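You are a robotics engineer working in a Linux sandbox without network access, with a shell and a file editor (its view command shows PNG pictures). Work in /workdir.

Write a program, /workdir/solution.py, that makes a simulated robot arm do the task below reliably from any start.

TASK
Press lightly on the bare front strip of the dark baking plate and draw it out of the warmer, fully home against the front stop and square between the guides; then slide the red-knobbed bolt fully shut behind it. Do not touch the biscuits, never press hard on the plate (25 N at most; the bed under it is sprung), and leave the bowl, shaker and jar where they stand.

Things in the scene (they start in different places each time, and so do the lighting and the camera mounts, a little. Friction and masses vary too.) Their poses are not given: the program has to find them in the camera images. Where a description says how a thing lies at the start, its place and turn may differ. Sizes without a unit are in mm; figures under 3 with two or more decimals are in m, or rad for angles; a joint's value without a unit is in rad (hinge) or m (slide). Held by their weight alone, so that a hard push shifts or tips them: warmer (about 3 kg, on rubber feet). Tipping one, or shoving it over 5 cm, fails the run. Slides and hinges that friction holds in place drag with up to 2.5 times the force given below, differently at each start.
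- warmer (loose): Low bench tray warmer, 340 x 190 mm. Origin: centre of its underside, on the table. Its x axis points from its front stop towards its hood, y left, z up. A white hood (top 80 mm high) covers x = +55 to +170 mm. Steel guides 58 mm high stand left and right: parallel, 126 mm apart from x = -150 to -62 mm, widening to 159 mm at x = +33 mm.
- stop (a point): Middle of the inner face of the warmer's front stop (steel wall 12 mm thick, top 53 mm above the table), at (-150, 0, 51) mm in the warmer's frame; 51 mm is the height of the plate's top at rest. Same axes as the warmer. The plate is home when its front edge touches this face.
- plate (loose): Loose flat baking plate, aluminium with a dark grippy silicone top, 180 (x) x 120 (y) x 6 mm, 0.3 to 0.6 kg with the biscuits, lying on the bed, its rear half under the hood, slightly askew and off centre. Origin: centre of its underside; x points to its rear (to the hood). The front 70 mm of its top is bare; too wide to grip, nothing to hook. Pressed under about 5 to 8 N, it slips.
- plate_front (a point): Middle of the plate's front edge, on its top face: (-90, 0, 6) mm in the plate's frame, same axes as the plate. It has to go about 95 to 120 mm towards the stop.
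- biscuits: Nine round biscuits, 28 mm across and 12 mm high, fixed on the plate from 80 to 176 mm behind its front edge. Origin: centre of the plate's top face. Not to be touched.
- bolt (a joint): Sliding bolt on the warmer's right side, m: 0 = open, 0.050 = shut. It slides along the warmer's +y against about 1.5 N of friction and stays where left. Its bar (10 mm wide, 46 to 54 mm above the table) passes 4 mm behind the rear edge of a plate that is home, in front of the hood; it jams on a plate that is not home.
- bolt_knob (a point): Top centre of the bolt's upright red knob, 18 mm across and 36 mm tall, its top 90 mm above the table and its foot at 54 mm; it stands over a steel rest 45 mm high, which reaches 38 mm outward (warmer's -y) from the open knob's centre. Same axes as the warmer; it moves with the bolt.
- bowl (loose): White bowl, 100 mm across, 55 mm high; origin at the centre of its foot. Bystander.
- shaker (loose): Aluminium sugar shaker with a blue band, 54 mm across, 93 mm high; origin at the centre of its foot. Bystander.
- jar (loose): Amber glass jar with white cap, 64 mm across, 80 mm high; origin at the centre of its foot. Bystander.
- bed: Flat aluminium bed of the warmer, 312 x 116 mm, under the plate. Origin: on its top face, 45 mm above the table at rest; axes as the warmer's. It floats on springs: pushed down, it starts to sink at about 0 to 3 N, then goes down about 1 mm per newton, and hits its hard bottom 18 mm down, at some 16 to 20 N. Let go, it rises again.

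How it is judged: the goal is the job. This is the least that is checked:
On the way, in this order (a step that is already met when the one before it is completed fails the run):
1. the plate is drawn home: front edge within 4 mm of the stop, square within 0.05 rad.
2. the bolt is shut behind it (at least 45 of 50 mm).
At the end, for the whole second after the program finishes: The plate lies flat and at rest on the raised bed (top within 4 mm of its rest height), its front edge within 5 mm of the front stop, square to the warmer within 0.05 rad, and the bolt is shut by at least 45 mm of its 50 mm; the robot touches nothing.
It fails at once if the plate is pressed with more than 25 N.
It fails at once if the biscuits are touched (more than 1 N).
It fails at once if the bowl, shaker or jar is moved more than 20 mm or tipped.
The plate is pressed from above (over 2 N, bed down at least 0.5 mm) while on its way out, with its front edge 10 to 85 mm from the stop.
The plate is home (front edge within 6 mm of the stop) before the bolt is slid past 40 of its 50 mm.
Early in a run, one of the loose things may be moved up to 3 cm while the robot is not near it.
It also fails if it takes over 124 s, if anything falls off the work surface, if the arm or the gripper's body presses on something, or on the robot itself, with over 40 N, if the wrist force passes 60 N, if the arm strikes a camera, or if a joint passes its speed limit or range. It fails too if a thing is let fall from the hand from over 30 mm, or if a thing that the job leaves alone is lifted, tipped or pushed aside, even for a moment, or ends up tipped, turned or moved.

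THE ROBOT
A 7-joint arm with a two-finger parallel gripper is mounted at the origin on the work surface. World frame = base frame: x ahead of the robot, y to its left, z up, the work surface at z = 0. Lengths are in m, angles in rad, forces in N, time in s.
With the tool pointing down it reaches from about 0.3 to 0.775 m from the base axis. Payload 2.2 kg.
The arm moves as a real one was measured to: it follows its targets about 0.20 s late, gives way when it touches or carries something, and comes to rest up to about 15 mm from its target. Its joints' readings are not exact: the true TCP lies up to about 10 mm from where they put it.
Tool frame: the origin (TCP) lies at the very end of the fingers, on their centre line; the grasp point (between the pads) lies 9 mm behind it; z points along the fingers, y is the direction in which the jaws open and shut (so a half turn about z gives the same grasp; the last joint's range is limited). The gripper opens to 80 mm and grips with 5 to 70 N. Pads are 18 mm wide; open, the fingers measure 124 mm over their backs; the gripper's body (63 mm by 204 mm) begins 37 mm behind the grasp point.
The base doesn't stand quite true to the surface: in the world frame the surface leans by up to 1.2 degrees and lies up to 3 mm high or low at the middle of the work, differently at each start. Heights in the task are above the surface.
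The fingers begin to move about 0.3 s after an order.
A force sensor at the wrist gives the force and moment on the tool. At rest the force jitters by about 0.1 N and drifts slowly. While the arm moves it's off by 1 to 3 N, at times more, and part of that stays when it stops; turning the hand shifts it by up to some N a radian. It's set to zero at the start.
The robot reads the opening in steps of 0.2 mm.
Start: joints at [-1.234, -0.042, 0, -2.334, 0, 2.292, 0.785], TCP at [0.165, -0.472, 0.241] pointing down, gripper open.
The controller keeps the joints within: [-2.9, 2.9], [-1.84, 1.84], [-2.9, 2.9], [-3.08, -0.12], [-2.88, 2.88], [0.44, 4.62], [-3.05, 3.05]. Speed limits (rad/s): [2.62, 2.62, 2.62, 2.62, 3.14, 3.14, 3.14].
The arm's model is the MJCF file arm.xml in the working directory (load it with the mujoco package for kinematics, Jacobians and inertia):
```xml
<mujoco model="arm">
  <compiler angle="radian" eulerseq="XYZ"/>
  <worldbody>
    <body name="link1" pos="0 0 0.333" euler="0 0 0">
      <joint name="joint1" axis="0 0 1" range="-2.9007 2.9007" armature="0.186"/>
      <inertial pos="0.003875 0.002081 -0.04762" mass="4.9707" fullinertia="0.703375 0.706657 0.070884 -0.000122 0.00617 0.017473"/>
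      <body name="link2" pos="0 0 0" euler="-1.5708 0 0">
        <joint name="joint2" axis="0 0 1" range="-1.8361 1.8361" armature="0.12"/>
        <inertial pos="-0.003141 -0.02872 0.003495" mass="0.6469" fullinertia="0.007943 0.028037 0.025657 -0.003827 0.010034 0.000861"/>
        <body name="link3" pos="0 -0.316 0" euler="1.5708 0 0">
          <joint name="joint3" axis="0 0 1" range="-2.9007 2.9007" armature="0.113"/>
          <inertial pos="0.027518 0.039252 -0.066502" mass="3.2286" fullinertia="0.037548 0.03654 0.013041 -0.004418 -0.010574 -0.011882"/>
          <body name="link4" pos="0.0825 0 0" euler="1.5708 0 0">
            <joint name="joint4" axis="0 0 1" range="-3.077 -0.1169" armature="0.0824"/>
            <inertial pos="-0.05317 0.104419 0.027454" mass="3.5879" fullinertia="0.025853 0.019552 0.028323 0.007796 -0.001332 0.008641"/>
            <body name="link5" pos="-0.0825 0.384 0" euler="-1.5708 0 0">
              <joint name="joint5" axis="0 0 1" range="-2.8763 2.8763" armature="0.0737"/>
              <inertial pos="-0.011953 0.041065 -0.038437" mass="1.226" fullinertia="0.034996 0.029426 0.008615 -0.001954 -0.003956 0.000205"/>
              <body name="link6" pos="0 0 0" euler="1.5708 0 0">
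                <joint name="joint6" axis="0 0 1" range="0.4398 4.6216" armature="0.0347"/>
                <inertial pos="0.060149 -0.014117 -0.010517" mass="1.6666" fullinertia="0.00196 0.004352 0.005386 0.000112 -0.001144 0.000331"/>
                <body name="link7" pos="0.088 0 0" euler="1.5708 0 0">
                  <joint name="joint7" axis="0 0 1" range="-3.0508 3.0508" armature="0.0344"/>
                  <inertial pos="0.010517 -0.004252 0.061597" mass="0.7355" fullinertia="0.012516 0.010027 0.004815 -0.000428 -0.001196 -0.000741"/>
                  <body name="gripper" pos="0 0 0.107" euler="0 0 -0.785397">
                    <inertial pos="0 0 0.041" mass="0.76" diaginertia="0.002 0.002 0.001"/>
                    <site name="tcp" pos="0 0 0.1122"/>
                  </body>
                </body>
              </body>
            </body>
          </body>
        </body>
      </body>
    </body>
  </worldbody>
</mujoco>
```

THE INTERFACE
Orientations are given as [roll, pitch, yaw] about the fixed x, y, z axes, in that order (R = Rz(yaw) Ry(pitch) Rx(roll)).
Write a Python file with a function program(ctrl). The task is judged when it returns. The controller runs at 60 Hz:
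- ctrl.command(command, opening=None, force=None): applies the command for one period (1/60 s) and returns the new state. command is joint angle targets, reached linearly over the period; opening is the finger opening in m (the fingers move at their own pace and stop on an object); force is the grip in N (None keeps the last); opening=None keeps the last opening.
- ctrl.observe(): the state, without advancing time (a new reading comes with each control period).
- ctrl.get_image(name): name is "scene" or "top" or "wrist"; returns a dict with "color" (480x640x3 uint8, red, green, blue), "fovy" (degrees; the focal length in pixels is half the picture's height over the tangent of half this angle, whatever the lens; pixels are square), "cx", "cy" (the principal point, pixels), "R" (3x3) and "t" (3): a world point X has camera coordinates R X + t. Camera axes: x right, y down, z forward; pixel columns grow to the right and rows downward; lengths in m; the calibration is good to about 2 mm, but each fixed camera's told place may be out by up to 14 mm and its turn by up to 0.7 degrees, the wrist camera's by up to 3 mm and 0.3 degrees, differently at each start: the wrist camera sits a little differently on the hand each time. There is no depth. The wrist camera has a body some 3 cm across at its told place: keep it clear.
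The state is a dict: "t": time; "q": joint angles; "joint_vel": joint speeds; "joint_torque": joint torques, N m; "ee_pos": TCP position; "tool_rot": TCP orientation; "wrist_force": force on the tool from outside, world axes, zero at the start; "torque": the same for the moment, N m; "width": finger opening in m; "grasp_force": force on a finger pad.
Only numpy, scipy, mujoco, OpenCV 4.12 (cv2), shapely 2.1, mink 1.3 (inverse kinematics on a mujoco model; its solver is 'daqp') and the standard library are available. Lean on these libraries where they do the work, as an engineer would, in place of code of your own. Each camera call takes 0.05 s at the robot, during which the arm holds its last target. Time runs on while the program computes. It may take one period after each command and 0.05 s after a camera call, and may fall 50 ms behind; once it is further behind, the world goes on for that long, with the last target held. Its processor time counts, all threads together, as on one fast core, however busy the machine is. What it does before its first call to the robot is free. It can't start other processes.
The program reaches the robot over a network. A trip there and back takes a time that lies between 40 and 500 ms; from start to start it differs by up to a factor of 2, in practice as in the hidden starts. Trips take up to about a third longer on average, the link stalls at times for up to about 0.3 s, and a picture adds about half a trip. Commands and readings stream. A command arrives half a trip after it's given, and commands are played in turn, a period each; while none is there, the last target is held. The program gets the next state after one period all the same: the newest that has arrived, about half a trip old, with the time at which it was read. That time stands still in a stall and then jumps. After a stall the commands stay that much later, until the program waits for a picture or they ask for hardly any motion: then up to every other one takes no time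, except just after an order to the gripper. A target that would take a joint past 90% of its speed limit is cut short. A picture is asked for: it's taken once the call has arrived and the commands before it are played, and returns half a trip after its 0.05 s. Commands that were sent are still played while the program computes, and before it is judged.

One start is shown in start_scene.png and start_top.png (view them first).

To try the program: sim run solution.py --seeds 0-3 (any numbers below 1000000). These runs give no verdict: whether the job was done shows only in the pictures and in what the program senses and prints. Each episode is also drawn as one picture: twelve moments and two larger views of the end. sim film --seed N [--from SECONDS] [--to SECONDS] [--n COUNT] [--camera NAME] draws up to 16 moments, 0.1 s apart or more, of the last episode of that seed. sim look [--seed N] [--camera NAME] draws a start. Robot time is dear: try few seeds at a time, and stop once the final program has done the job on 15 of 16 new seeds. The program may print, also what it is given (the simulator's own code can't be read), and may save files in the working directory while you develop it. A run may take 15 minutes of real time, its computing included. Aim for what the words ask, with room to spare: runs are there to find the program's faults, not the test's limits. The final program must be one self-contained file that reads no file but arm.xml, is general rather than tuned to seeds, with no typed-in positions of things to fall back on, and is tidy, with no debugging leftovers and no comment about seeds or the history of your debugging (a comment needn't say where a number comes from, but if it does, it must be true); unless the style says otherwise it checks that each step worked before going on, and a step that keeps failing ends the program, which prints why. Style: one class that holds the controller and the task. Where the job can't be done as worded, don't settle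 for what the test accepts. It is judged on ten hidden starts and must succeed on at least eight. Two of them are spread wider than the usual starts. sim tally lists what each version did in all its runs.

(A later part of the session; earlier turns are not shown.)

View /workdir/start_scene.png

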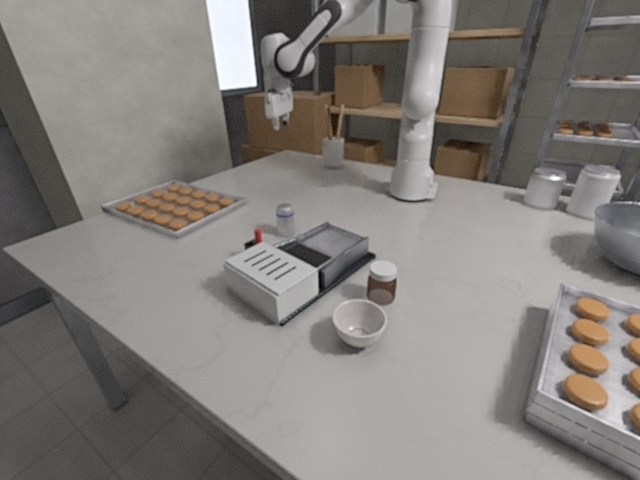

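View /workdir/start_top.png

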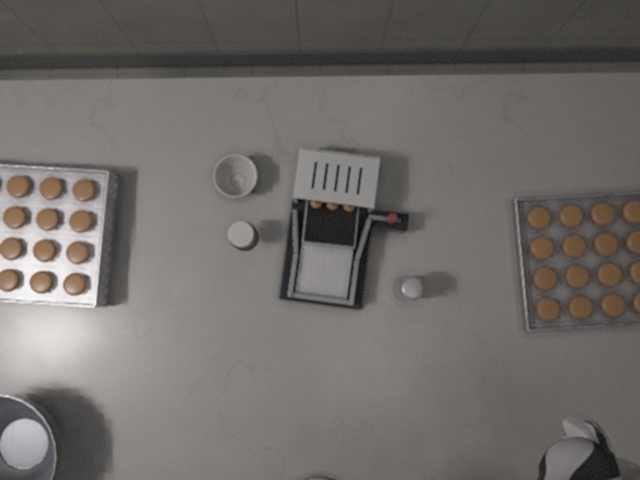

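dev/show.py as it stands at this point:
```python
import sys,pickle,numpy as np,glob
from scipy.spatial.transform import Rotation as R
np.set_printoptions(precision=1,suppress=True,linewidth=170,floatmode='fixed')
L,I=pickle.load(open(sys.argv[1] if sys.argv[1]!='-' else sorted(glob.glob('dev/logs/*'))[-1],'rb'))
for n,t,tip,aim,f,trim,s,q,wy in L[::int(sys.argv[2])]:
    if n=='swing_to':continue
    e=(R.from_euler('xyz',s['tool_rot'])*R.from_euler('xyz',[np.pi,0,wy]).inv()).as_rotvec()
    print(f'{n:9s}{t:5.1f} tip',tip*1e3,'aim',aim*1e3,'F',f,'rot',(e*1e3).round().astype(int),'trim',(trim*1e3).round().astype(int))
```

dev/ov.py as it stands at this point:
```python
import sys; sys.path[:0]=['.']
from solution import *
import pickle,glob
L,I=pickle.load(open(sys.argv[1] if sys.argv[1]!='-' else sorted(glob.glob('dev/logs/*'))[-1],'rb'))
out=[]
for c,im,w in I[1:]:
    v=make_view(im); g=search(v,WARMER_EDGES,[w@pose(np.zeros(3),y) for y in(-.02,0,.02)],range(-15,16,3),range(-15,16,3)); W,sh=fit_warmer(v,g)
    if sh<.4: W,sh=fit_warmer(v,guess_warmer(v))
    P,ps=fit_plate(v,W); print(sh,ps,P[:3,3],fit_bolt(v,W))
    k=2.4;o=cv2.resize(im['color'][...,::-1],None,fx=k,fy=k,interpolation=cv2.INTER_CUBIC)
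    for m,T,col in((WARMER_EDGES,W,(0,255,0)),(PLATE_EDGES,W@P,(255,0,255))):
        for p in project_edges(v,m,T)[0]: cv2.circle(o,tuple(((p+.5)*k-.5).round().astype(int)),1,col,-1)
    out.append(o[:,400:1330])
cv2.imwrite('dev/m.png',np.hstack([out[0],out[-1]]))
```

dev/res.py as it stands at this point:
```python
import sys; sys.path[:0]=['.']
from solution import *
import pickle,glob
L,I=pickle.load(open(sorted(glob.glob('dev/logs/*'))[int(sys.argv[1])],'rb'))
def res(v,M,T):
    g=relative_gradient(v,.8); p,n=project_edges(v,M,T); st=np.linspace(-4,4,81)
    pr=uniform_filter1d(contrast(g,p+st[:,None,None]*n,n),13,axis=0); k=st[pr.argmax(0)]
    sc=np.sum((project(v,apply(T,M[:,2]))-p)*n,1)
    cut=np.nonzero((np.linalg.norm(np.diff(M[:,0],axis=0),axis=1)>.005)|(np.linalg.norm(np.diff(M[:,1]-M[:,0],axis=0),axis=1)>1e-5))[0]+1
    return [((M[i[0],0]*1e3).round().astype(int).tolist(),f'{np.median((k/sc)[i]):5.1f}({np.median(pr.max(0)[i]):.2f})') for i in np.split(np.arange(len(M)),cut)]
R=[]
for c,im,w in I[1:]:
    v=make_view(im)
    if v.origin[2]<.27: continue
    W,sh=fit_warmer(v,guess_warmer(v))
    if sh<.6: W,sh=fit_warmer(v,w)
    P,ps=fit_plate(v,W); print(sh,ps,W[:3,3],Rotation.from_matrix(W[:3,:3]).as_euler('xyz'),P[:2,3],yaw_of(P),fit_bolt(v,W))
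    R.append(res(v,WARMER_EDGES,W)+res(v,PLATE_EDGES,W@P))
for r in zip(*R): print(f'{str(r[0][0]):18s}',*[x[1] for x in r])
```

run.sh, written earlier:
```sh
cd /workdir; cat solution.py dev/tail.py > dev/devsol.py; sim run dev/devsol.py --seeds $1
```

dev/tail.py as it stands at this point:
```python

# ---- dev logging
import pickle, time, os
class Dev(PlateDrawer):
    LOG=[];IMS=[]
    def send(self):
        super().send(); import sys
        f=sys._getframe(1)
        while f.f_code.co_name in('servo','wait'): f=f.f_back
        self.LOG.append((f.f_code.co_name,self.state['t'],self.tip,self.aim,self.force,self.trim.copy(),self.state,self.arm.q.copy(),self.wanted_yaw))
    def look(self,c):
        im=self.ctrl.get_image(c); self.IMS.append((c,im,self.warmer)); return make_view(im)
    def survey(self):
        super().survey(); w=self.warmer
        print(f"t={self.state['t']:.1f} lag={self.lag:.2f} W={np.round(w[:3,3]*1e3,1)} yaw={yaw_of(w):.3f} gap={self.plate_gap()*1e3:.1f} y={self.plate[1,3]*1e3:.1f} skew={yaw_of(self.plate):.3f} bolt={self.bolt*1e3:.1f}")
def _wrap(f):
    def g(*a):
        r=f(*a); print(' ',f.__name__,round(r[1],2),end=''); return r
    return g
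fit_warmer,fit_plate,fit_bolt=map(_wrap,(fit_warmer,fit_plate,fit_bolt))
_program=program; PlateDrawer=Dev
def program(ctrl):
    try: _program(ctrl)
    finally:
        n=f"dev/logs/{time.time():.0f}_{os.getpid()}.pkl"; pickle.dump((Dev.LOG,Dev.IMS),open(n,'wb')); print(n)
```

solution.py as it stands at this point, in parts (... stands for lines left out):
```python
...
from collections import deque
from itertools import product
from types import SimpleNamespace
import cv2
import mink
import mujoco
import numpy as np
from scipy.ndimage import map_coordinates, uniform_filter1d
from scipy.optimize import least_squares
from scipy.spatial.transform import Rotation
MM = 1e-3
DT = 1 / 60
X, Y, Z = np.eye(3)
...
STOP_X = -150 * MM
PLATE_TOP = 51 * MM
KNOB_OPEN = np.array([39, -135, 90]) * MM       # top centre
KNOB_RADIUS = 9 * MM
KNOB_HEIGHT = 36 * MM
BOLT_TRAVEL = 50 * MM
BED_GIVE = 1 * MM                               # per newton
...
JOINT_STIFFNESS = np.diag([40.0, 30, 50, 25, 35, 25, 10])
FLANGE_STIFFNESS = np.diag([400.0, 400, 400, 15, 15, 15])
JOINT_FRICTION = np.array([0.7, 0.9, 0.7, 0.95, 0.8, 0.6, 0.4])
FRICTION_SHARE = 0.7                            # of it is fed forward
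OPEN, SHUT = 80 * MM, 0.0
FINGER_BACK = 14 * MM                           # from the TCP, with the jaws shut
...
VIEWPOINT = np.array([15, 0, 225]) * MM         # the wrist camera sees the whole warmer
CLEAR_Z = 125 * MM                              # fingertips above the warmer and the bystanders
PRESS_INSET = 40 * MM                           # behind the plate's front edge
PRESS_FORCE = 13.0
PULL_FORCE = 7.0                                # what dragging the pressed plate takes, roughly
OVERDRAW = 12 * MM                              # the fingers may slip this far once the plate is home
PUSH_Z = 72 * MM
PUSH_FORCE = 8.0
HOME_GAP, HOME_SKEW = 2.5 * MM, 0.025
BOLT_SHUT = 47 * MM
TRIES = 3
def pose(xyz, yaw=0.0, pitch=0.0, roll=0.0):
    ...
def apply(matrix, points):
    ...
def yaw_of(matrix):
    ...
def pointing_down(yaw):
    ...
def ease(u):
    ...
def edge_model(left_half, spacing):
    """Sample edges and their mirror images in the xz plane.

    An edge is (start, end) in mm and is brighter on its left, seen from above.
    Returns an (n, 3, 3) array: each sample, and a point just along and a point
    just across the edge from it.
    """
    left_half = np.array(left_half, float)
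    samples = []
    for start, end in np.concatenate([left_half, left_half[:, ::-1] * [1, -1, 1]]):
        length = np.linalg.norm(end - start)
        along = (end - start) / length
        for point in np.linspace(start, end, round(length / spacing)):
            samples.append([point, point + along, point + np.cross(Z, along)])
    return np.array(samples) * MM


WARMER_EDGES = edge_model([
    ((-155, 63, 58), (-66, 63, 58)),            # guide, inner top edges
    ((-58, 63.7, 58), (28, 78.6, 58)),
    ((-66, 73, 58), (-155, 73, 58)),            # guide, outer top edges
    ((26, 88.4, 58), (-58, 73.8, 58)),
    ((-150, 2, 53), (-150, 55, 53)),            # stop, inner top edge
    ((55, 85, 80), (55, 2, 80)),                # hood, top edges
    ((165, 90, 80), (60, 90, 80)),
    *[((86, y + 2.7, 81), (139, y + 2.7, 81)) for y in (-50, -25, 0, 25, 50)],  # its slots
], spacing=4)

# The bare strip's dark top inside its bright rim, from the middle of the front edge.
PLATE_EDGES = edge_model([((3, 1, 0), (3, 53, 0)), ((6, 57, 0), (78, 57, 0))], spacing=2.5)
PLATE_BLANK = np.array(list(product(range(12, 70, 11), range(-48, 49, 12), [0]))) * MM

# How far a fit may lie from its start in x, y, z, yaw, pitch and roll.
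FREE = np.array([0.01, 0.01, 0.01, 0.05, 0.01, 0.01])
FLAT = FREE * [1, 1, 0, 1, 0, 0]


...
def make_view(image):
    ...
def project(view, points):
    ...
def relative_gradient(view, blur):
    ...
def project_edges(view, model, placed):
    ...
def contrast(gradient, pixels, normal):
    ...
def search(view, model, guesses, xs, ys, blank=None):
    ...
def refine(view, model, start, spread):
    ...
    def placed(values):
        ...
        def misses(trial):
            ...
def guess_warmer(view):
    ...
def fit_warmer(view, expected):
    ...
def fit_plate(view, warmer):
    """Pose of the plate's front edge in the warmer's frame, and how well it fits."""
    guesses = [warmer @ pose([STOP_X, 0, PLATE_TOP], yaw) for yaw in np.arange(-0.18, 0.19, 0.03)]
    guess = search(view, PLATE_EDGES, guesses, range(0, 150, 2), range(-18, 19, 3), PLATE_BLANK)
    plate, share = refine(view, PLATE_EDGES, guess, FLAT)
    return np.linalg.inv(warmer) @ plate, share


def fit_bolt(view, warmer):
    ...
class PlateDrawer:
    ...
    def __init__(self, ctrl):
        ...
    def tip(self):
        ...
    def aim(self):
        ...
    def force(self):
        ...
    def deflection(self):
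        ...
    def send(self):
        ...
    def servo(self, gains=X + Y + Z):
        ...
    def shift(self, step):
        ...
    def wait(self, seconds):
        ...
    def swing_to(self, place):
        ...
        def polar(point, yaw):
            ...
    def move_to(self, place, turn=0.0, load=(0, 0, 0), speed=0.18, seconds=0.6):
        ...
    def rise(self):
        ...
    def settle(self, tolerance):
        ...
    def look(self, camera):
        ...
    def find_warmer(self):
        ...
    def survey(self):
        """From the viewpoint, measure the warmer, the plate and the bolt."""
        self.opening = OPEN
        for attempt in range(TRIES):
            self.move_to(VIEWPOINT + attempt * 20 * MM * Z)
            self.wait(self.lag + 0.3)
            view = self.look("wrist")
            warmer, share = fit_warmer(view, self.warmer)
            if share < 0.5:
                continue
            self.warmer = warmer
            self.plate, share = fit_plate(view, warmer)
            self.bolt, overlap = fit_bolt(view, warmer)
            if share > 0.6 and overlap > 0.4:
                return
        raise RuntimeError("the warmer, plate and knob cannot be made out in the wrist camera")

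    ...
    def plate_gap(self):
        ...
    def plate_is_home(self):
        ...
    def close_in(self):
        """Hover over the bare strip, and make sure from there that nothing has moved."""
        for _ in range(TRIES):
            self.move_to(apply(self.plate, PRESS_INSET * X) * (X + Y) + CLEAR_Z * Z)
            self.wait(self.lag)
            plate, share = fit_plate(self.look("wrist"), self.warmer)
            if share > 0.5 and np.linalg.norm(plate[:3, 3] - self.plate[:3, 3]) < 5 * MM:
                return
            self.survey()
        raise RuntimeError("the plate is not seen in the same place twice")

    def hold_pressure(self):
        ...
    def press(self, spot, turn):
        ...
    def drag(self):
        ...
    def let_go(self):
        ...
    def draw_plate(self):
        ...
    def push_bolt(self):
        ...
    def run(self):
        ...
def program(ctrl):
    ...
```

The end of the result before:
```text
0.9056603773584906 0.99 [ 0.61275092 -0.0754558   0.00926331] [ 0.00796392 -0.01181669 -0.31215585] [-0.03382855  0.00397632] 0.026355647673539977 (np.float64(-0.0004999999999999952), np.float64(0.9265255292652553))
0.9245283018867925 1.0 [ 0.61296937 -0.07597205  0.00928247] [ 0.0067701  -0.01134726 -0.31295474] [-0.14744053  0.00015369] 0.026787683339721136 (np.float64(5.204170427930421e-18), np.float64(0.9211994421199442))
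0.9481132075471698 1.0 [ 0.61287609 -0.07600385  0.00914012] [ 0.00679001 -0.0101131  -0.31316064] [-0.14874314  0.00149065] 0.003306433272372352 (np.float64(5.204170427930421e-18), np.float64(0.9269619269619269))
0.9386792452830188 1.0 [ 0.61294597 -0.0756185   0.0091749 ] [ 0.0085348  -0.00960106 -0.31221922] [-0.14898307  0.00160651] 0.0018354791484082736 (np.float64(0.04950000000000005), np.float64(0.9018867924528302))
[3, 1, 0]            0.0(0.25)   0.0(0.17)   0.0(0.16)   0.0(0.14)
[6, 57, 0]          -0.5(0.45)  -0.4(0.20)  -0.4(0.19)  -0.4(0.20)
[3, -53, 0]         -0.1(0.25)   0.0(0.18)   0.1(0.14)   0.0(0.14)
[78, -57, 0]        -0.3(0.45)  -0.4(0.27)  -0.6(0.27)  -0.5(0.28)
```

```bash
cd /workdir; sed -i 's/((3, 1, 0), (3, 53, 0)), ((6, 57, 0), (78, 57, 0))/((3.5, 1, 0), (3.5, 53, 0)), ((6, 56.5, 0), (78, 56.5, 0))/' solution.py; sh dev/run.sh 1; python dev/show.py - 24
```

```text
seed 1: ran (54.29 s, 1.5 s of it while the program computed)
  peaks (forces smoothed over 0.04 s; joint_speed as a share of its limit): {'wrist_N': 17.59, 'joint_speed': 0.31}
  printed:
      fit_warmer 0.71  fit_plate 1.0  fit_bolt 0.85t=6.0 lag=0.63 W=[583.3  12.8   7.7] yaw=0.249 gap=108.7 y=-0.3 skew=-0.012 bolt=1.5
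      fit_plate 1.0  fit_warmer 0.79  fit_plate 0.99  fit_bolt 0.85t=34.3 lag=0.63 W=[583.7  12.4   7.4] yaw=0.249 gap=-5.2 y=1.6 skew=-0.000 bolt=1.5
      fit_warmer 0.77  fit_plate 0.98  fit_bolt 0.8t=51.8 lag=0.63 W=[583.7  12.3   7.4] yaw=0.249 gap=-5.1 y=1.6 skew=-0.000 bolt=50.0
    dev/logs/1799216782_4813.pkl
seed 1 drawn, picture: /workdir/pics/film_3_1.png
1 run
move_to    4.5 tip [ 14.2   1.2 221.1] aim [ 15.0   0.0 225.0] F [ 0.4  1.0 -0.3] rot [ 3  0 -5] trim [0 0 0 0 0 0]
move_to    5.0 tip [ 14.2   1.2 221.1] aim [ 15.0   0.0 225.0] F [ 0.3  1.0 -0.3] rot [ 3  0 -5] trim [0 0 0 0 0 0]
survey     5.4 tip [ 14.2   1.2 221.1] aim [ 15.0   0.0 225.0] F [ 0.3  1.0 -0.3] rot [ 3  0 -5] trim [0 0 0 0 0 0]
survey     5.8 tip [ 14.2   1.2 221.1] aim [ 15.0   0.0 225.0] F [ 0.3  1.0 -0.3] rot [ 3  0 -5] trim [0 0 0 0 0 0]
move_to    7.2 tip [  4.1  21.3 213.7] aim [  4.7  19.2 213.3] F [ 0.2  1.0 -0.2] rot [ 3  0 -4] trim [0 0 0 0 0 0]
move_to    7.6 tip [  4.1  21.3 213.4] aim [  0.9   6.5 157.1] F [ 0.2  1.0 -0.2] rot [3 0 8] trim [0 0 0 0 0 0]
move_to    8.0 tip [  1.7  15.0 185.6] aim [ -1.3  -0.8 125.0] F [0.6 1.3 1.2] rot [2 4 8] trim [0 0 0 0 0 0]
close_in   8.4 tip [ -3.5   2.3 129.6] aim [ -1.3  -0.8 125.0] F [ 0.2  0.9 -0.1] rot [ 3  9 -3] trim [0 0 0 0 0 0]
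move_to    9.5 tip [ -3.3   0.3 119.2] aim [ -1.3  -0.6 119.9] F [0.4 1.0 0.1] rot [ 3  8 -4] trim [0 0 0 0 0 0]
move_to    9.9 tip [ -3.3   0.3 119.3] aim [-1.3  1.3 76.2] F [0.4 1.0 0.2] rot [3 7 6] trim [0 0 0 0 0 0]
settle    10.3 tip [-4.0  0.8 92.1] aim [-1.3  1.3 76.0] F [0.7 0.7 1.2] rot [3 4 5] trim [0 0 0 0 0 0]
settle    10.7 tip [-5.1  1.4 70.0] aim [-1.3  1.3 76.0] F [ 0.5  0.9 -0.1] rot [4 7 3] trim [ 0  0  0  0 -1  0]
settle    11.1 tip [-4.0  1.2 70.7] aim [-1.3  1.3 76.0] F [0.7 0.9 0.0] rot [4 5 3] trim [ 1  0  2 -1 -2 -1]
settle    11.4 tip [-1.7  0.6 72.5] aim [-1.3  1.3 76.0] F [ 0.7  0.7 -0.1] rot [4 1 2] trim [ 2  1  3 -2 -3 -2]
settle    11.9 tip [-0.1  1.2 73.5] aim [-1.3  1.3 76.0] F [ 0.5  0.7 -0.1] rot [ 4 -2  1] trim [ 1  1  4 -3 -3 -2]
settle    12.3 tip [ 0.3  1.7 73.7] aim [-1.3  1.3 76.0] F [ 0.5  0.6 -0.1] rot [ 4 -3  0] trim [ 1  1  4 -4 -2 -2]
move_to   12.7 tip [ 0.1  1.7 73.9] aim [-1.3  1.3 70.6] F [-0.1  0.1  0.2] rot [ 3 -2  0] trim [ 1  1  5 -4 -2 -2]
move_to   13.0 tip [ 0.1  1.7 74.1] aim [-1.3  1.3 55.9] F [-0.0  0.1  0.3] rot [ 2 -2  0] trim [ 1  1  5 -4 -2 -2]
move_to   13.5 tip [-1.4  2.1 67.8] aim [-1.3  1.3 51.0] F [0.0 0.1 0.5] rot [ 2  3 -1] trim [ 1  1  5 -4 -2 -2]
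move_to   13.9 tip [-2.8  2.7 53.4] aim [-1.3  1.3 48.9] F [ 0.2  0.2 -0.3] rot [2 5 0] trim [ 1  1  5 -4 -2 -2]
move_to   14.3 tip [-2.6  2.6 51.8] aim [-1.3  1.3 43.6] F [0.0 0.4 0.3] rot [2 6 0] trim [ 1  1  5 -4 -2 -2]
press     14.7 tip [-3.3  2.9 47.3] aim [-1.3  1.3 41.9] F [-0.1  0.6  3.6] rot [ 2  7 -1] trim [ 1  1  5 -4 -2 -2]
press     15.1 tip [-3.4  3.0 42.1] aim [-1.3  1.3 41.9] F [-0.2  0.7  8.3] rot [ 2  8 -1] trim [ 1  1  5 -4 -2 -2]
press     15.5 tip [-3.4  3.0 41.9] aim [-1.3  1.3 41.5] F [-0.5  0.6  8.6] rot [ 2  8 -1] trim [ 1  1  5 -5 -3 -2]
press     15.9 tip [-3.4  3.0 41.9] aim [-1.3  1.3 40.5] F [-0.4  0.7  8.6] rot [ 2  8 -1] trim [ 1  1  5 -5 -5 -2]
press     16.3 tip [-3.4  3.0 40.9] aim [-1.3  1.3 39.6] F [-0.6  1.0  9.5] rot [ 2  7 -1] trim [ 1  1  5 -6 -7 -1]
press     16.7 tip [-3.5  3.0 39.7] aim [-1.3  1.3 38.9] F [-0.9  1.1 10.5] rot [ 1  7 -1] trim [ 1  1  5 -6 -9 -1]
press     17.1 tip [-3.5  3.0 38.8] aim [-1.3  1.3 38.5] F [-1.2  1.1 11.4] rot [ 1  6 -1] trim [  1   1   5  -6 -10  -1]
press     17.5 tip [-3.5  3.1 38.3] aim [-1.3  1.3 38.1] F [-0.7  1.1 11.7] rot [0 3 0] trim [  1   1   5  -6 -12  -1]
move_to   17.8 tip [-3.5  3.1 38.0] aim [-1.3  1.3 37.9] F [-0.6  1.3 12.0] rot [0 1 0] trim [  1   1   5  -6 -12  -1]
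move_to   18.2 tip [-3.5  3.1 37.6] aim [-2.1  2.0 37.9] F [-0.5  1.3 12.4] rot [0 0 0] trim [  1   1   5  -6 -12  -1]
move_to   18.7 tip [-3.7  3.1 37.4] aim [-3.4  3.0 37.9] F [ 1.1  0.8 12.5] rot [0 0 0] trim [  1   1   5  -6 -12  -1]
drag      19.1 tip [-3.9  3.2 37.0] aim [-7.7  3.1 37.9] F [ 4.9  0.1 12.7] rot [ 0 -2  0] trim [  1   1   5  -6 -12  -1]
drag      19.5 tip [-4.0  3.2 36.6] aim [-14.9   3.2  37.8] F [ 7.3 -0.3 12.9] rot [ 0 -5 -1] trim [  1   1   5  -6 -11  -1]
drag      19.9 tip [-7.8  3.7 36.5] aim [-22.1   3.3  37.8] F [ 8.1 -0.7 12.9] rot [-1 -9 -3] trim [ 1  0  5 -6 -9 -1]
drag      20.3 tip [-15.2   4.1  36.6] aim [-29.3   3.4  37.8] F [ 8.1 -0.0 12.9] rot [-1 -7 -7] trim [ 1  0  5 -6 -7 -1]
drag      20.7 tip [-21.9   4.4  36.6] aim [-36.5   3.4  37.7] F [ 8.1 -0.5 13.0] rot [-1 -5 -9] trim [ 1  0  5 -6 -5  1]
drag      21.1 tip [-29.4   4.6  36.6] aim [-43.7   3.4  37.7] F [ 8.2 -0.1 13.0] rot [-1 -3 -8] trim [ 1  0  5 -6 -4  3]
drag      21.4 tip [-34.6   4.6  36.6] aim [-50.9   3.4  37.7] F [ 8.3  0.0 12.9] rot [-1 -2 -7] trim [ 1  0  5 -5 -4  4]
drag      21.8 tip [-41.9   4.5  36.6] aim [-58.1   3.4  37.7] F [ 8.3  0.1 13.2] rot [-1 -1 -5] trim [ 1  0  5 -5 -3  4]
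drag      22.3 tip [-50.8   4.4  36.6] aim [-65.3   3.4  37.7] F [ 8.5  0.2 13.0] rot [-1  0 -3] trim [ 1  0  5 -5 -3  5]
drag      22.7 tip [-58.4   4.3  36.6] aim [-72.5   3.4  37.7] F [ 8.3  0.2 13.2] rot [-1  0 -1] trim [ 1  0  5 -5 -3  5]
drag      23.0 tip [-64.3   4.3  36.7] aim [-79.7   3.4  37.7] F [ 8.5  0.4 13.2] rot [-1  0  0] trim [ 1  0  5 -5 -3  5]
drag      23.4 tip [-71.4   4.2  36.8] aim [-86.9   3.4  37.8] F [ 8.1  0.2 13.1] rot [-1  0  1] trim [ 1  0  5 -4 -3  5]
drag      23.9 tip [-79.7   4.2  36.8] aim [-94.1   3.4  37.7] F [ 8.3  0.0 13.0] rot [-1  0  1] trim [ 1  0  5 -4 -3  5]
drag      24.3 tip [-86.4   4.1  36.9] aim [-101.3    3.4   37.7] F [ 8.2  0.3 13.1] rot [-1  1  1] trim [ 1  0  5 -4 -3  5]
drag      24.6 tip [-92.6   4.1  36.9] aim [-108.5    3.4   37.7] F [ 8.2  0.3 12.7] rot [-1  1  1] trim [ 1  0  5 -4 -4  4]
drag      25.1 tip [-101.0    4.0   36.9] aim [-113.7    3.4   37.7] F [ 8.4  0.1 12.8] rot [-1  1  1] trim [ 1  0  5 -4 -4  4]
drag      25.5 tip [-108.1    4.0   36.9] aim [-116.5    3.4   37.7] F [ 8.2  0.3 13.0] rot [-1  1  1] trim [ 1  0  5 -3 -4  4]
drag      25.9 tip [-111.8    4.0   37.1] aim [-119.3    3.4   37.6] F [ 8.4  0.3 12.8] rot [-1  1  1] trim [ 1 -1  5 -3 -4  4]
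drag      26.2 tip [-112.5    4.0   37.1] aim [-122.1    3.4   37.5] F [ 9.7  0.4 12.1] rot [-1 -3  1] trim [ 1 -1  5 -3 -4  4]
drag      26.6 tip [-112.7    4.0   37.1] aim [-124.9    3.4   37.2] F [10.9  0.3 11.6] rot [-1 -8  2] trim [ 1 -1  5 -3 -2  3]
drag      27.0 tip [-114.2    4.0   37.1] aim [-127.7    3.4   37.0] F [11.2  0.5 12.0] rot [-1 -9  2] trim [ 1 -1  5 -3 -1  3]
drag      27.5 tip [-116.6    3.9   37.1] aim [-130.5    3.4   36.8] F [11.5  0.6 12.1] rot [-1 -8  2] trim [ 1 -1  5 -3  2  3]
drag      27.8 tip [-118.3    4.0   37.1] aim [-133.3    3.4   36.6] F [11.6  0.6 12.6] rot [-1 -8  2] trim [ 1 -1  5 -2  4  2]
drag      28.3 tip [-121.2    3.9   37.1] aim [-136.1    3.4   36.5] F [12.2  0.6 12.7] rot [-1 -6  2] trim [ 1 -1  5 -2  6  2]
drag      28.6 tip [-123.4    3.8   37.1] aim [-138.9    3.4   36.5] F [12.1  0.3 12.8] rot [-1 -5  2] trim [ 1 -1  5 -2  7  1]
move_to   29.1 tip [-126.0    3.7   37.1] aim [-136.6    3.5   36.5] F [12.5  0.7 12.7] rot [-1 -4  1] trim [ 1 -1  5 -2  7  1]
move_to   29.5 tip [-128.8    3.6   37.1] aim [-125.1    3.7   36.5] F [12.0  0.7 12.9] rot [-1 -2  1] trim [ 1 -1  5 -2  7  1]
move_to   29.8 tip [-128.4    3.5   37.3] aim [-124.5    3.7   37.8] F [ 6.7  1.0 13.2] rot [-1  0  1] trim [ 1 -1  5 -2  7  1]
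move_to   30.3 tip [-128.2    3.4   37.2] aim [-124.5    3.7   47.0] F [ 0.3  0.5 14.6] rot [ 0 14  1] trim [ 1 -1  5 -2  7  1]
move_to   30.7 tip [-128.0    3.3   38.7] aim [-124.5    3.7   53.8] F [ 0.0  0.7 10.2] rot [ 0 15  1] trim [ 1 -1  5 -2  7  1]
move_to   31.1 tip [-127.2    2.9   50.0] aim [-124.5    3.7   71.3] F [-1.8  0.6  2.5] rot [-1 17  2] trim [ 1 -1  5 -2  7  1]
move_to   31.4 tip [-125.2    2.5   53.8] aim [-124.5    3.7  124.2] F [-0.1  0.1  0.2] rot [-1 10  2] trim [ 1 -1  5 -2  7  1]
move_to   31.9 tip [-122.5    1.2  101.0] aim [-118.9    3.6  129.0] F [-0.1  0.0  0.4] rot [-3 12  3] trim [ 1 -1  5 -2  7  1]
move_to   32.3 tip [-121.7    1.3  128.2] aim [-81.5   2.6 155.8] F [-0.2  0.1  0.2] rot [-5  7  5] trim [ 1 -1  5 -2  7  1]
move_to   32.7 tip [-108.4    1.4  139.6] aim [-25.8   1.1 195.8] F [-0.4  0.2 -0.3] rot [-5  7  6] trim [ 1 -1  5 -2  7  1]
move_to   33.1 tip [-62.5   0.6 175.9] aim [ 10.2   0.1 221.5] F [-0.7  0.8  0.7] rot [-6  2  6] trim [ 1 -1  5 -2  7  1]
survey    33.5 tip [ -8.1  -0.8 215.3] aim [ 15.0  -0.0 225.0] F [0.1 0.5 0.2] rot [-7  1  7] trim [ 1 -1  5 -2  7  1]
survey    33.9 tip [ 13.3  -2.1 226.0] aim [ 15.0  -0.0 225.0] F [0.3 0.4 0.3] rot [-7  5  7] trim [ 1 -1  5 -2  7  1]
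survey    34.3 tip [ 14.9  -2.4 225.4] aim [ 15.0  -0.0 225.0] F [-0.1  0.2  0.1] rot [-7  7  7] trim [ 1 -1  5 -2  7  1]
move_to   35.6 tip [ 14.1  -1.8 225.8] aim [ 15.2  -6.1 221.4] F [-0.1  0.2  0.2] rot [-7  7  7] trim [ 1 -1  5 -2  7  1]
move_to   36.0 tip [ 14.1  -1.8 225.7] aim [ 20.5 -43.1 199.8] F [-0.2  0.2  0.3] rot [-7  7  7] trim [ 1 -1  5 -2  7  1]
move_to   36.4 tip [ 14.8 -19.6 216.0] aim [  29.0 -101.8  165.6] F [0.1 0.1 0.5] rot [-6 12 -1] trim [ 1 -1  5 -2  7  1]
move_to   36.8 tip [ 19.1 -65.5 190.1] aim [  36.2 -151.8  136.5] F [-0.4  0.3  0.4] rot [-5 12 -3] trim [ 1 -1  5 -2  7  1]
move_to   37.1 tip [  24.8 -114.0  161.7] aim [  38.9 -171.0  125.3] F [-0.4  0.2  0.1] rot [-4 12 -4] trim [ 1 -1  5 -2  7  1]
move_to   37.6 tip [  33.7 -164.8  130.6] aim [  39.0 -171.5  122.0] F [0.3 0.3 0.1] rot [-2 12 -4] trim [ 1 -1  5 -2  7  1]
move_to   38.0 tip [  38.2 -172.1  125.7] aim [  39.0 -171.5   97.2] F [0.0 0.5 0.3] rot [-3  8 -3] trim [ 1 -1  5 -2  7  1]
move_to   38.4 tip [  37.7 -171.8  119.1] aim [  39.0 -171.5   74.0] F [ 0.3 -0.1  0.7] rot [-2 12 -3] trim [ 1 -1  5 -2  7  1]
settle    38.8 tip [  37.4 -171.0   85.2] aim [  39.0 -171.5   72.0] F [0.1 0.2 0.5] rot [-1 14 -3] trim [ 1 -1  5 -2  7  1]
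settle    39.2 tip [  37.7 -170.9   73.1] aim [  39.0 -171.5   72.0] F [-0.1  0.5  0.1] rot [ 0 14 -3] trim [ 1 -1  5 -2  7  1]
settle    39.6 tip [  38.4 -171.3   73.7] aim [  39.0 -171.5   72.0] F [-0.1  0.4  0.4] rot [-1 12 -3] trim [ 2 -1  4 -2  5  2]
push_bolt 40.0 tip [  38.5 -171.3   73.7] aim [  39.0 -170.0   72.0] F [-0.1 -0.1 -0.0] rot [-1 12 -2] trim [ 2 -1  4 -2  3  2]
push_bolt 40.4 tip [  38.9 -171.6   73.8] aim [  39.0 -164.0   72.0] F [-0.1 -0.1  0.0] rot [-1  9 -2] trim [ 2 -1  4 -1  0  3]
push_bolt 40.8 tip [  39.2 -169.5   72.2] aim [  39.0 -158.0   72.0] F [ 0.0 -0.1 -0.1] rot [-2  7  1] trim [ 2 -1  4 -1 -2  3]
push_bolt 41.2 tip [  40.6 -163.9   70.1] aim [  39.0 -152.0   72.0] F [ 0.3 -0.3 -0.0] rot [-2  5  8] trim [ 2 -1  4 -1 -4  1]
push_bolt 41.6 tip [  41.2 -158.2   69.2] aim [  39.0 -146.0   72.0] F [-0.1 -0.4  0.2] rot [-2  3  9] trim [ 2 -1  4  0 -5 -1]
push_bolt 42.0 tip [  41.2 -156.2   69.3] aim [  39.0 -140.0   72.0] F [ 0.4 -2.3 -0.4] rot [-3 -3  4] trim [ 1 -1  4  1 -5 -2]
push_bolt 42.4 tip [  41.1 -150.0   69.4] aim [  39.0 -134.0   72.0] F [ 0.4 -2.3 -0.5] rot [-3 -3  3] trim [ 1 -1  4  2 -4 -3]
push_bolt 42.8 tip [  41.0 -144.1   69.4] aim [  39.0 -128.0   72.0] F [ 0.5 -2.4 -0.8] rot [-3 -2  2] trim [ 1 -1  5  2 -3 -4]
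push_bolt 43.2 tip [  40.9 -138.3   69.5] aim [  39.0 -122.0   72.0] F [ 0.3 -2.1 -0.8] rot [-2 -2  1] trim [ 1 -1  5  3 -3 -4]
push_bolt 43.5 tip [  40.8 -133.4   69.5] aim [  39.0 -116.0   72.0] F [ 0.6 -2.2 -1.0] rot [-2 -1  1] trim [ 1 -1  5  4 -2 -5]
push_bolt 44.0 tip [  40.7 -126.4   69.6] aim [  39.0 -110.0   72.0] F [ 0.6 -2.5 -0.8] rot [-1  0  0] trim [ 1 -1  5  4 -2 -5]
push_bolt 44.4 tip [  40.6 -120.2   69.6] aim [  39.0 -106.4   72.0] F [ 0.6 -2.3 -1.2] rot [0 0 0] trim [ 0 -1  5  4 -2 -5]
push_bolt 44.8 tip [  40.5 -114.4   69.7] aim [  39.0 -104.0   72.0] F [ 0.9 -2.4 -1.7] rot [0 0 0] trim [ 0 -1  6  4 -2 -5]
push_bolt 45.2 tip [  40.5 -112.5   69.7] aim [  39.0 -101.6   72.0] F [ 0.9 -2.4 -1.5] rot [0 0 0] trim [ 0 -1  6  4 -2 -5]
push_bolt 45.6 tip [  40.5 -109.9   69.8] aim [ 39.0 -99.2  72.0] F [ 1.2 -2.5 -1.6] rot [0 0 0] trim [ 0 -1  6  4 -2 -5]
push_bolt 46.0 tip [  40.5 -108.9   69.8] aim [ 39.0 -96.8  72.0] F [ 1.2 -3.6 -1.8] rot [ 0 -2 -1] trim [ 0 -1  6  4 -2 -4]
push_bolt 46.4 tip [  40.5 -108.8   69.8] aim [ 39.0 -94.4  72.0] F [ 1.3 -4.6 -2.2] rot [ 0 -4 -3] trim [ 0 -1  6  4 -1 -4]
push_bolt 46.8 tip [  40.5 -108.7   69.8] aim [ 39.0 -92.0  72.0] F [ 1.4 -5.7 -2.3] rot [-1 -5 -4] trim [ 0 -1  6  4  0 -3]
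push_bolt 47.2 tip [  40.5 -108.5   69.8] aim [ 39.0 -89.6  72.0] F [ 1.7 -6.9 -2.6] rot [-2 -6 -4] trim [ 0 -1  7  5  2 -2]
push_bolt 47.6 tip [  40.5 -108.4   69.9] aim [ 39.0 -87.2  72.0] F [ 1.9 -7.9 -2.9] rot [-3 -6 -5] trim [ 0 -1  7  5  4 -1]
move_to   48.0 tip [  40.5 -108.3   69.9] aim [  39.0 -100.0   72.0] F [ 2.3 -9.0 -3.1] rot [-4 -6 -5] trim [ 0 -1  7  6  4 -1]
move_to   48.4 tip [  40.4 -108.4   69.9] aim [  39.0 -122.9   72.0] F [ 2.6 -8.7 -3.1] rot [-5 -6 -5] trim [ 0 -1  7  6  4 -1]
move_to   48.8 tip [  38.4 -114.9   72.3] aim [  39.0 -123.4   98.5] F [ 0.3  0.1 -0.3] rot [-4  3 -2] trim [ 0 -1  7  6  4 -1]
move_to   49.2 tip [  36.3 -127.3   76.6] aim [  39.0 -123.1  125.2] F [ 0.1 -0.6 -0.2] rot [-4  5 -4] trim [ 0 -1  7  6  4 -1]
move_to   49.6 tip [  39.5 -128.2  117.7] aim [  35.3 -104.2  140.5] F [ 0.1 -0.2  0.1] rot [-3  3 -3] trim [ 0 -1  7  6  4 -1]
move_to   50.0 tip [  39.1 -125.9  130.1] aim [ 25.7 -54.9 180.5] F [-0.0 -0.6  0.1] rot [-3  4  0] trim [ 0 -1  7  6  4 -1]
move_to   50.4 tip [ 37.4 -93.5 151.3] aim [ 17.1 -10.9 216.1] F [ 0.1 -0.7 -0.2] rot [-3  6  6] trim [ 0 -1  7  6  4 -1]
move_to   50.8 tip [ 28.8 -40.1 196.1] aim [ 15.0   0.0 225.0] F [ 0.0 -0.4 -0.0] rot [-3  5  8] trim [ 0 -1  7  6  4 -1]
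survey    51.2 tip [ 18.7  -6.1 224.8] aim [ 15.0   0.0 225.0] F [ 0.0  0.3 -0.0] rot [-4  4  8] trim [ 0 -1  7  6  4 -1]
survey    51.6 tip [ 15.6  -3.2 226.4] aim [ 15.0   0.0 225.0] F [ 0.0 -0.3 -0.2] rot [-4  6  6] trim [ 0 -1  7  6  4 -1]
```

```bash
cd /workdir; cat > dev/ov.py <<'E'
import sys; sys.path[:0]=['.']
from solution import *
import pickle,glob
L,I=pickle.load(open(sys.argv[1] if '/' in sys.argv[1] else sorted(glob.glob('dev/logs/*'))[int(sys.argv[1])],'rb'))
out=[]
for c,im,w in I[1:]:
    v=make_view(im)
    if v.origin[2]<.27: continue
    W,sh=fit_warmer(v,w)
    P,ps=fit_plate(v,W); print(sh,ps,P[:3,3],fit_bolt(v,W))
    k=2.4;o=cv2.resize(im['color'][...,::-1],None,fx=k,fy=k,interpolation=cv2.INTER_CUBIC)
    for m,T,col in((WARMER_EDGES,W,(0,255,0)),(PLATE_EDGES,W@P,(255,0,255))):
        for p in project_edges(v,m,T)[0]: cv2.circle(o,tuple(((p+.5)*k-.5).round().astype(int)),1,col,-1)
    out.append(o[:,400:1330])
cv2.imwrite('dev/m.png',np.hstack([out[0],out[-1]]))
E
python dev/ov.py 1; python dev/res.py 1
```

View /workdir/dev/m.png

```text
0.714622641509434 1.0 [-0.04128301 -0.00032039  0.051     ] (np.float64(0.0015000000000000065), np.float64(0.8523809523809524))
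0.7948113207547169 0.99 [-0.15519651  0.00159345  0.051     ] (np.float64(0.0015000000000000065), np.float64(0.8507235338918507))
0.7688679245283019 0.98 [-0.15514902  0.00159996  0.051     ] (np.float64(0.05000000000000005), np.float64(0.8011310084825636))
0.714622641509434 1.0 [0.58333581 0.01283656 0.00769494] [-0.01099584  0.00175665  0.24917897] [-0.04128301 -0.00032039] -0.011560667895728743 (np.float64(0.0015000000000000065), np.float64(0.8523809523809524))
0.7948113207547169 0.99 [0.58364214 0.01245866 0.00739468] [-0.00953395  0.00459994  0.24896529] [-0.15519344  0.00163565] -0.0011496818734242028 (np.float64(0.0005000000000000056), np.float64(0.8465045592705167))
0.7688679245283019 0.98 [0.58368272 0.01233356 0.00742949] [-0.01173193  0.00466345  0.24863857] [-0.15514902  0.00159996] -0.00022342021698953514 (np.float64(0.05000000000000005), np.float64(0.8011310084825636))
[-155, 63, 58]       0.0(0.13)   0.0(0.15)   0.1(0.15)
[-58, 64, 58]        0.3(0.20)   0.2(0.20)   0.2(0.21)
[-66, 73, 58]        0.2(0.15)   0.1(0.14)   0.1(0.14)
[26, 88, 58]         1.7(0.03)   3.1(0.01)   3.1(0.01)
[-150, 2, 53]        0.0(0.17)   0.0(0.25)  -0.1(0.27)
[55, 85, 80]         0.1(0.19)   0.1(0.15)   0.0(0.15)
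[165, 90, 80]        1.7(0.02)   1.8(0.01)   1.7(0.01)
[86, -47, 81]        0.4(0.16)   0.3(0.15)   0.3(0.15)
[86, -22, 81]        0.2(0.15)   0.1(0.15)   0.1(0.15)
[86, 3, 81]          0.2(0.14)   0.2(0.15)   0.1(0.15)
[86, 28, 81]         0.2(0.15)   0.2(0.15)   0.2(0.15)
[86, 53, 81]         0.0(0.15)   0.1(0.16)   0.1(0.16)
[-66, -63, 58]       0.6(0.12)   0.5(0.19)   0.4(0.19)
[28, -79, 58]        0.3(0.16)   0.4(0.17)   0.3(0.17)
[-155, -73, 58]      0.3(0.06)   0.3(0.15)   0.3(0.15)
[-58, -74, 58]       0.7(0.04)   0.4(0.09)   0.6(0.07)
[-150, -55, 53]     -0.1(0.22)  -0.1(0.30)  -0.1(0.31)
[55, -2, 80]         0.0(0.20)   0.0(0.17)   0.0(0.19)
[60, -90, 80]        1.6(0.01)   1.4(0.02)   1.5(0.02)
[139, 47, 81]        0.2(0.16)   0.2(0.16)   0.2(0.16)
[139, 22, 81]        0.2(0.15)   0.2(0.15)   0.3(0.15)
[139, -3, 81]        0.2(0.15)   0.1(0.15)   0.1(0.15)
[139, -28, 81]       0.1(0.16)   0.0(0.15)   0.0(0.15)
[139, -53, 81]       0.2(0.17)   0.2(0.16)   0.2(0.16)
[4, 1, 0]            0.0(0.29)   0.1(0.25)   0.0(0.27)
[6, 56, 0]          -0.1(0.41)  -0.2(0.21)  -0.2(0.20)
[4, -53, 0]          0.0(0.25)  -0.2(0.30)   0.0(0.31)
[78, -56, 0]        -0.1(0.31)  -0.2(0.28)  -0.2(0.28)
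```

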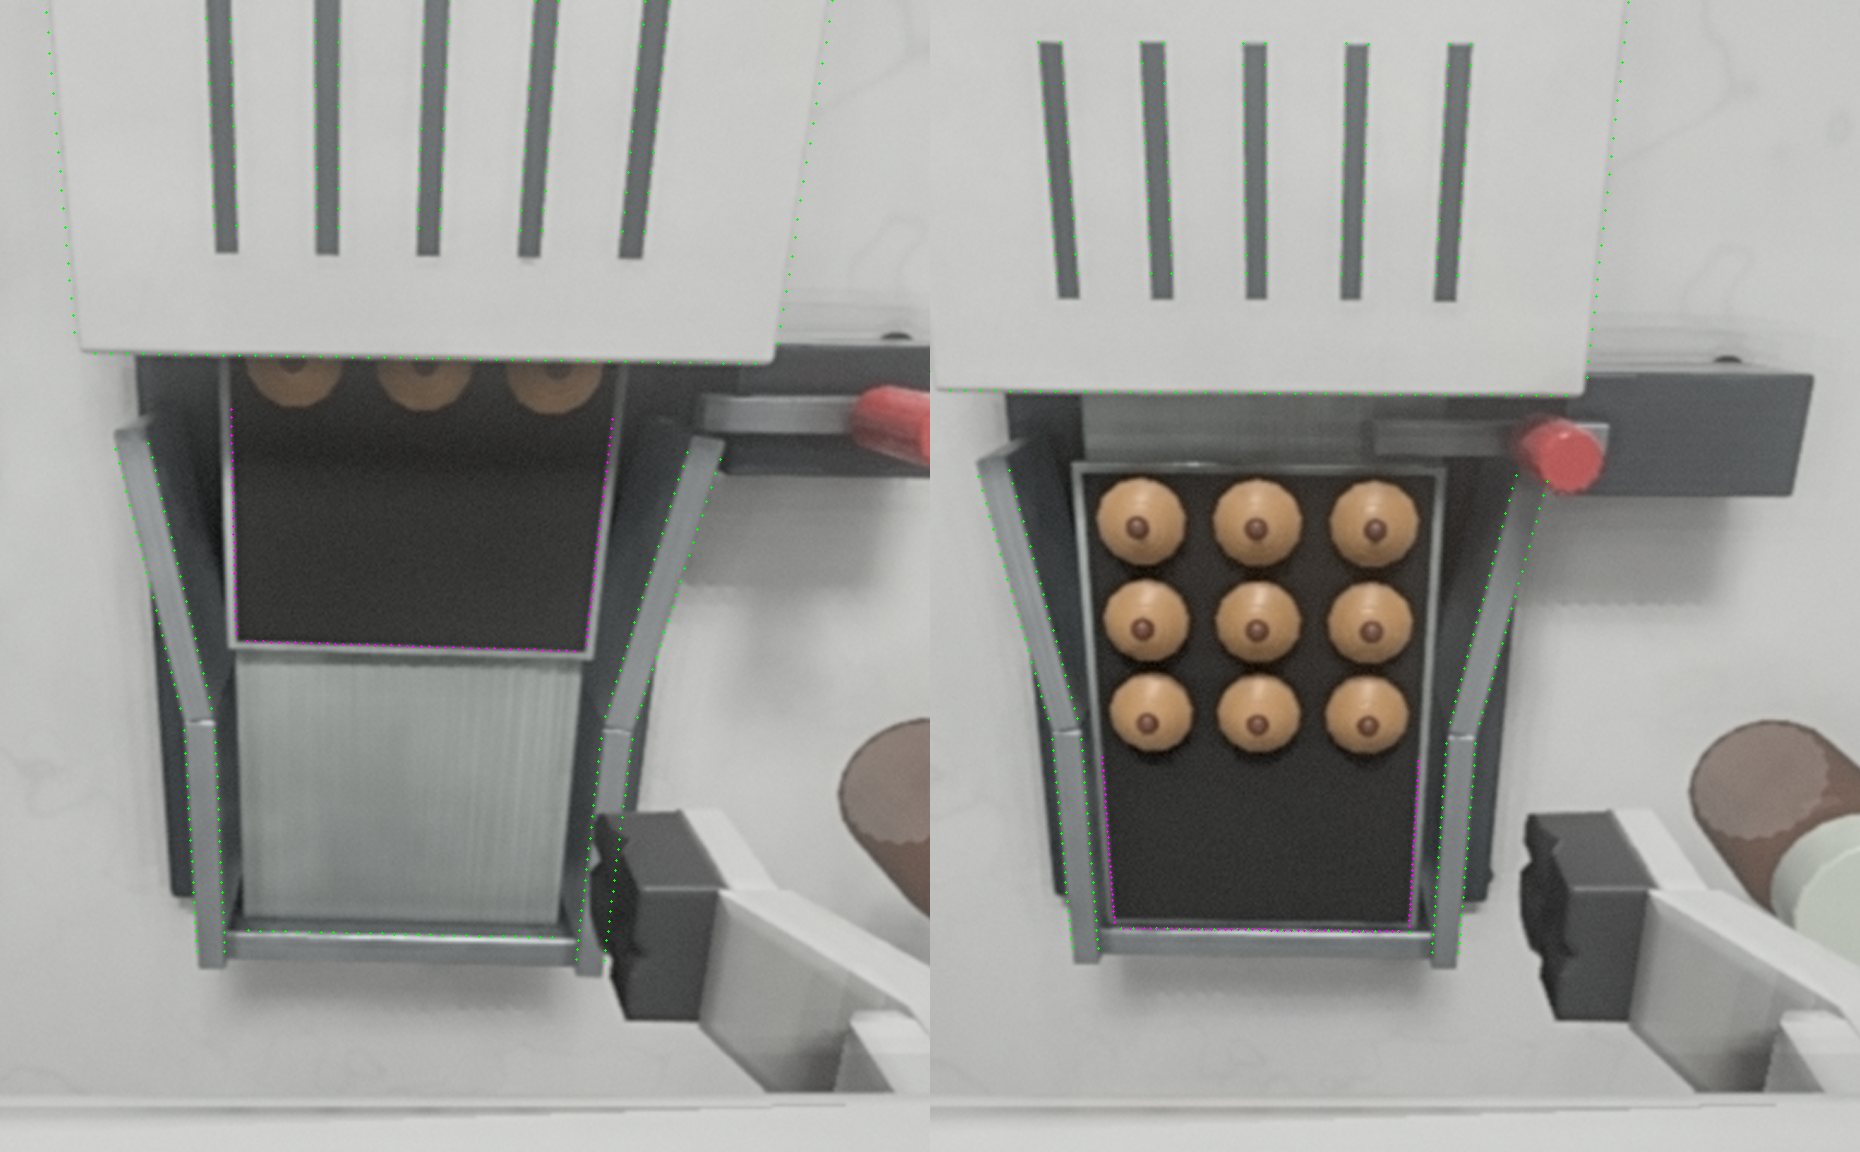

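```bash
cd /workdir; python - <<'E'
s=open('solution.py').read()
def rep(a,b):
    global s
    assert s.count(a)==1,a
    s=s.replace(a,b)
rep('''    ((55, 85, 80), (55, 2, 80)),                # hood, top edges
    ((165, 90, 80), (60, 90, 80)),
''','''    ((55, 85, 80), (55, 2, 80)),                # hood, front top edge
''')
a=s.index("# The bare strip's dark top"); b=s.index("PLATE_BLANK =")
s=s[:a]+'''# The plate's dark top inside its bright rim, from the middle of the front edge:
# round the bare strip, and round the rest, which shows once the plate is out.
STRIP_EDGES = edge_model([((3.5, 1, 0), (3.5, 53, 0)), ((6, 56.5, 0), (78, 56.5, 0))], spacing=2.5)
REAR_EDGES = edge_model([((10, 56.5, 0), (172, 56.5, 0)), ((176.5, 53, 0), (176.5, 1, 0))], spacing=2.5)
'''+s[b:]
s=s.replace("PLATE_BLANK","STRIP_BLANK").replace("PLATE_EDGES","STRIP_EDGES")
rep('''    plate, share = refine(view, STRIP_EDGES, guess, FLAT)
    return np.linalg.inv(warmer) @ plate, share
''','''    plate, share = refine(view, STRIP_EDGES, guess, FLAT)
    return np.linalg.inv(warmer) @ plate, share


def fit_drawn_plate(view, warmer, plate):
    """Fit a plate that is nearly home by its rear: its front edge blends with the stop's."""
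    guess = search(view, REAR_EDGES, [warmer @ plate], range(-3, 10), range(-2, 3))
    plate, share = refine(view, REAR_EDGES, guess, FLAT)
    return np.linalg.inv(warmer) @ plate, share
''')
rep('''            self.bolt, overlap =''','''            if self.plate_gap() < 12 * MM:
                self.plate, share = fit_drawn_plate(view, warmer, self.plate)
            self.bolt, overlap =''')
rep('''            if share > 0.5 and np.linalg.norm(plate[:3, 3] - self.plate[:3, 3]) < 5 * MM:''','''            if share > 0.5 and np.linalg.norm(plate[:3, 3] - self.plate[:3, 3]) < 8 * MM:''')
open('solution.py','w').write(s)
E
sed -i 's/fit_warmer,fit_plate,fit_bolt/fit_warmer,fit_plate,fit_bolt,fit_drawn_plate/g' dev/tail.py
sed -i 's/PLATE_EDGES/M/g; s/P,ps=fit_plate(v,W);/P,ps=fit_plate(v,W); M=STRIP_EDGES\n    if P[0,3]<-.138: P,ps=fit_drawn_plate(v,W,P); M=REAR_EDGES\n   /' dev/ov.py
python dev/ov.py 0;python dev/ov.py 1; sh dev/run.sh 2-5
```

```text
0.9408602150537635 0.99 [-0.03434113  0.00378073  0.051     ] (np.float64(5.204170427930421e-18), np.float64(0.9320024953212727))
0.9623655913978495 1.0 [-1.48299680e-01  5.61054241e-05  5.10000000e-02] (np.float64(5.204170427930421e-18), np.float64(0.9249478804725504))
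0.9623655913978495 1.0 [-0.14969084  0.00143216  0.051     ] (np.float64(5.204170427930421e-18), np.float64(0.9385214007782101))
0.956989247311828 1.0 [-0.14970087  0.00146403  0.051     ] (np.float64(0.05000000000000005), np.float64(0.9048067860508954))
0.8091397849462365 1.0 [-0.04127512 -0.00031071  0.051     ] (np.float64(0.0015000000000000065), np.float64(0.8523809523809524))
0.9032258064516129 1.0 [-0.14999285  0.001599    0.051     ] (np.float64(0.002000000000000007), np.float64(0.8444613050075872))
0.8709677419354839 0.9883720930232558 [-0.15004473  0.00161868  0.051     ] (np.float64(0.05000000000000005), np.float64(0.8001885014137606))
seed 2: ran (80.53 s, 2.38 s of it while the program computed)
  peaks (forces smoothed over 0.04 s; joint_speed as a share of its limit): {'wrist_N': 18.02, 'joint_speed': 0.24}
  printed:
      fit_warmer 0.95  fit_plate 1.0  fit_bolt 0.92t=6.1 lag=0.70 W=[ 609.8 -137.     4.4] yaw=-0.270 gap=112.8 y=8.1 skew=-0.051 bolt=3.0
      fit_plate 1.0  fit_warmer 0.95  fit_plate 1.0  fit_drawn_plate 1.0  fit_bolt 0.92t=36.2 lag=0.70 W=[ 609.9 -137.5    4.3] yaw=-0.270 gap=3.0 y=-3.2 skew=0.054 bolt=3.0
      fit_plate 0.72  fit_warmer 0.95  fit_plate 0.98  fit_drawn_plate 1.0  fit_bolt 0.92t=59.3 lag=0.70 W=[ 609.9 -137.6    4.3] yaw=-0.270 gap=-0.1 y=-0.1 skew=0.002 bolt=3.0
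      fit_warmer 0.96  fit_plate 0.98  fit_drawn_plate 1.0  fit_bolt 0.91t=77.7 lag=0.70 W=[ 609.8 -137.3    4.2] yaw=-0.270 gap=-0.0 y=-0.1 skew=0.002 bolt=50.5
    dev/logs/1799217001_5814.pkl
seed 3: ran (57.45 s, 1.85 s of it while the program computed)
  peaks (forces smoothed over 0.04 s; joint_speed as a share of its limit): {'wrist_N': 16.86, 'joint_speed': 0.3}
  printed:
      fit_warmer 0.88  fit_plate 1.0  fit_bolt 0.94t=6.1 lag=0.71 W=[601.9  23.1   5.8] yaw=0.027 gap=105.9 y=2.4 skew=-0.041 bolt=5.0
      fit_plate 0.95  fit_warmer 0.91  fit_plate 0.97  fit_drawn_plate 1.0  fit_bolt 0.91t=35.4 lag=0.71 W=[602.2  22.8   6.1] yaw=0.027 gap=-0.2 y=-1.3 skew=-0.000 bolt=5.5
      fit_warmer 0.91  fit_plate 0.97  fit_drawn_plate 1.0  fit_bolt 0.91t=54.6 lag=0.71 W=[602.   23.    6.1] yaw=0.027 gap=-0.1 y=-1.3 skew=-0.000 bolt=49.5
    dev/logs/1799216946_5813.pkl
seed 4: ran (59.78 s, 2.05 s of it while the program computed)
  peaks (forces smoothed over 0.04 s; joint_speed as a share of its limit): {'wrist_N': 17.2, 'joint_speed': 0.3}
  printed:
      fit_warmer 0.82  fit_plate 1.0  fit_bolt 0.93t=6.3 lag=0.74 W=[604.6   5.1   7. ] yaw=-0.271 gap=113.0 y=1.2 skew=-0.040 bolt=5.0
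      fit_plate 1.0  fit_warmer 0.92  fit_plate 1.0  fit_drawn_plate 1.0  fit_bolt 0.91t=36.9 lag=0.74 W=[604.7   4.5   7. ] yaw=-0.272 gap=0.1 y=-0.9 skew=0.000 bolt=5.0
      fit_warmer 0.93  fit_plate 1.0  fit_drawn_plate 0.99  fit_bolt 0.89t=56.8 lag=0.74 W=[604.7   4.8   6.9] yaw=-0.272 gap=0.0 y=-0.8 skew=-0.000 bolt=49.5
    dev/logs/1799216953_5816.pkl
seed 5: ran (73.87 s, 2.49 s of it while the program computed)
  peaks (forces smoothed over 0.04 s; joint_speed as a share of its limit): {'wrist_N': 16.73, 'joint_speed': 0.27}
  printed:
      fit_warmer 0.84  fit_plate 1.0  fit_bolt 0.93t=6.0 lag=0.54 W=[647.9 -50.9   4.6] yaw=-0.153 gap=106.0 y=3.0 skew=-0.054 bolt=1.0
      fit_plate 1.0  fit_warmer 0.9  fit_plate 1.0  fit_drawn_plate 1.0  fit_bolt 0.92t=32.7 lag=0.54 W=[648.2 -51.2   4.5] yaw=-0.154 gap=1.8 y=-3.0 skew=0.028 bolt=1.5
      fit_plate 0.78  fit_warmer 0.9  fit_plate 1.0  fit_drawn_plate 1.0  fit_bolt 0.92t=53.6 lag=0.54 W=[648.1 -51.2   4.5] yaw=-0.154 gap=0.2 y=-1.3 skew=0.000 bolt=1.5
      fit_warmer 0.88  fit_plate 1.0  fit_drawn_plate 1.0  fit_bolt 0.93t=71.3 lag=0.54 W=[648.1 -51.1   4.5] yaw=-0.154 gap=0.3 y=-1.3 skew=0.001 bolt=49.5
    dev/logs/1799216986_5815.pkl
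seed 2 drawn, picture: /workdir/pics/film_7_2.png
seed 3 drawn, picture: /workdir/pics/film_7_3.png
seed 4 drawn, picture: /workdir/pics/film_7_4.png
seed 5 drawn, picture: /workdir/pics/film_7_5.png
4 run
```

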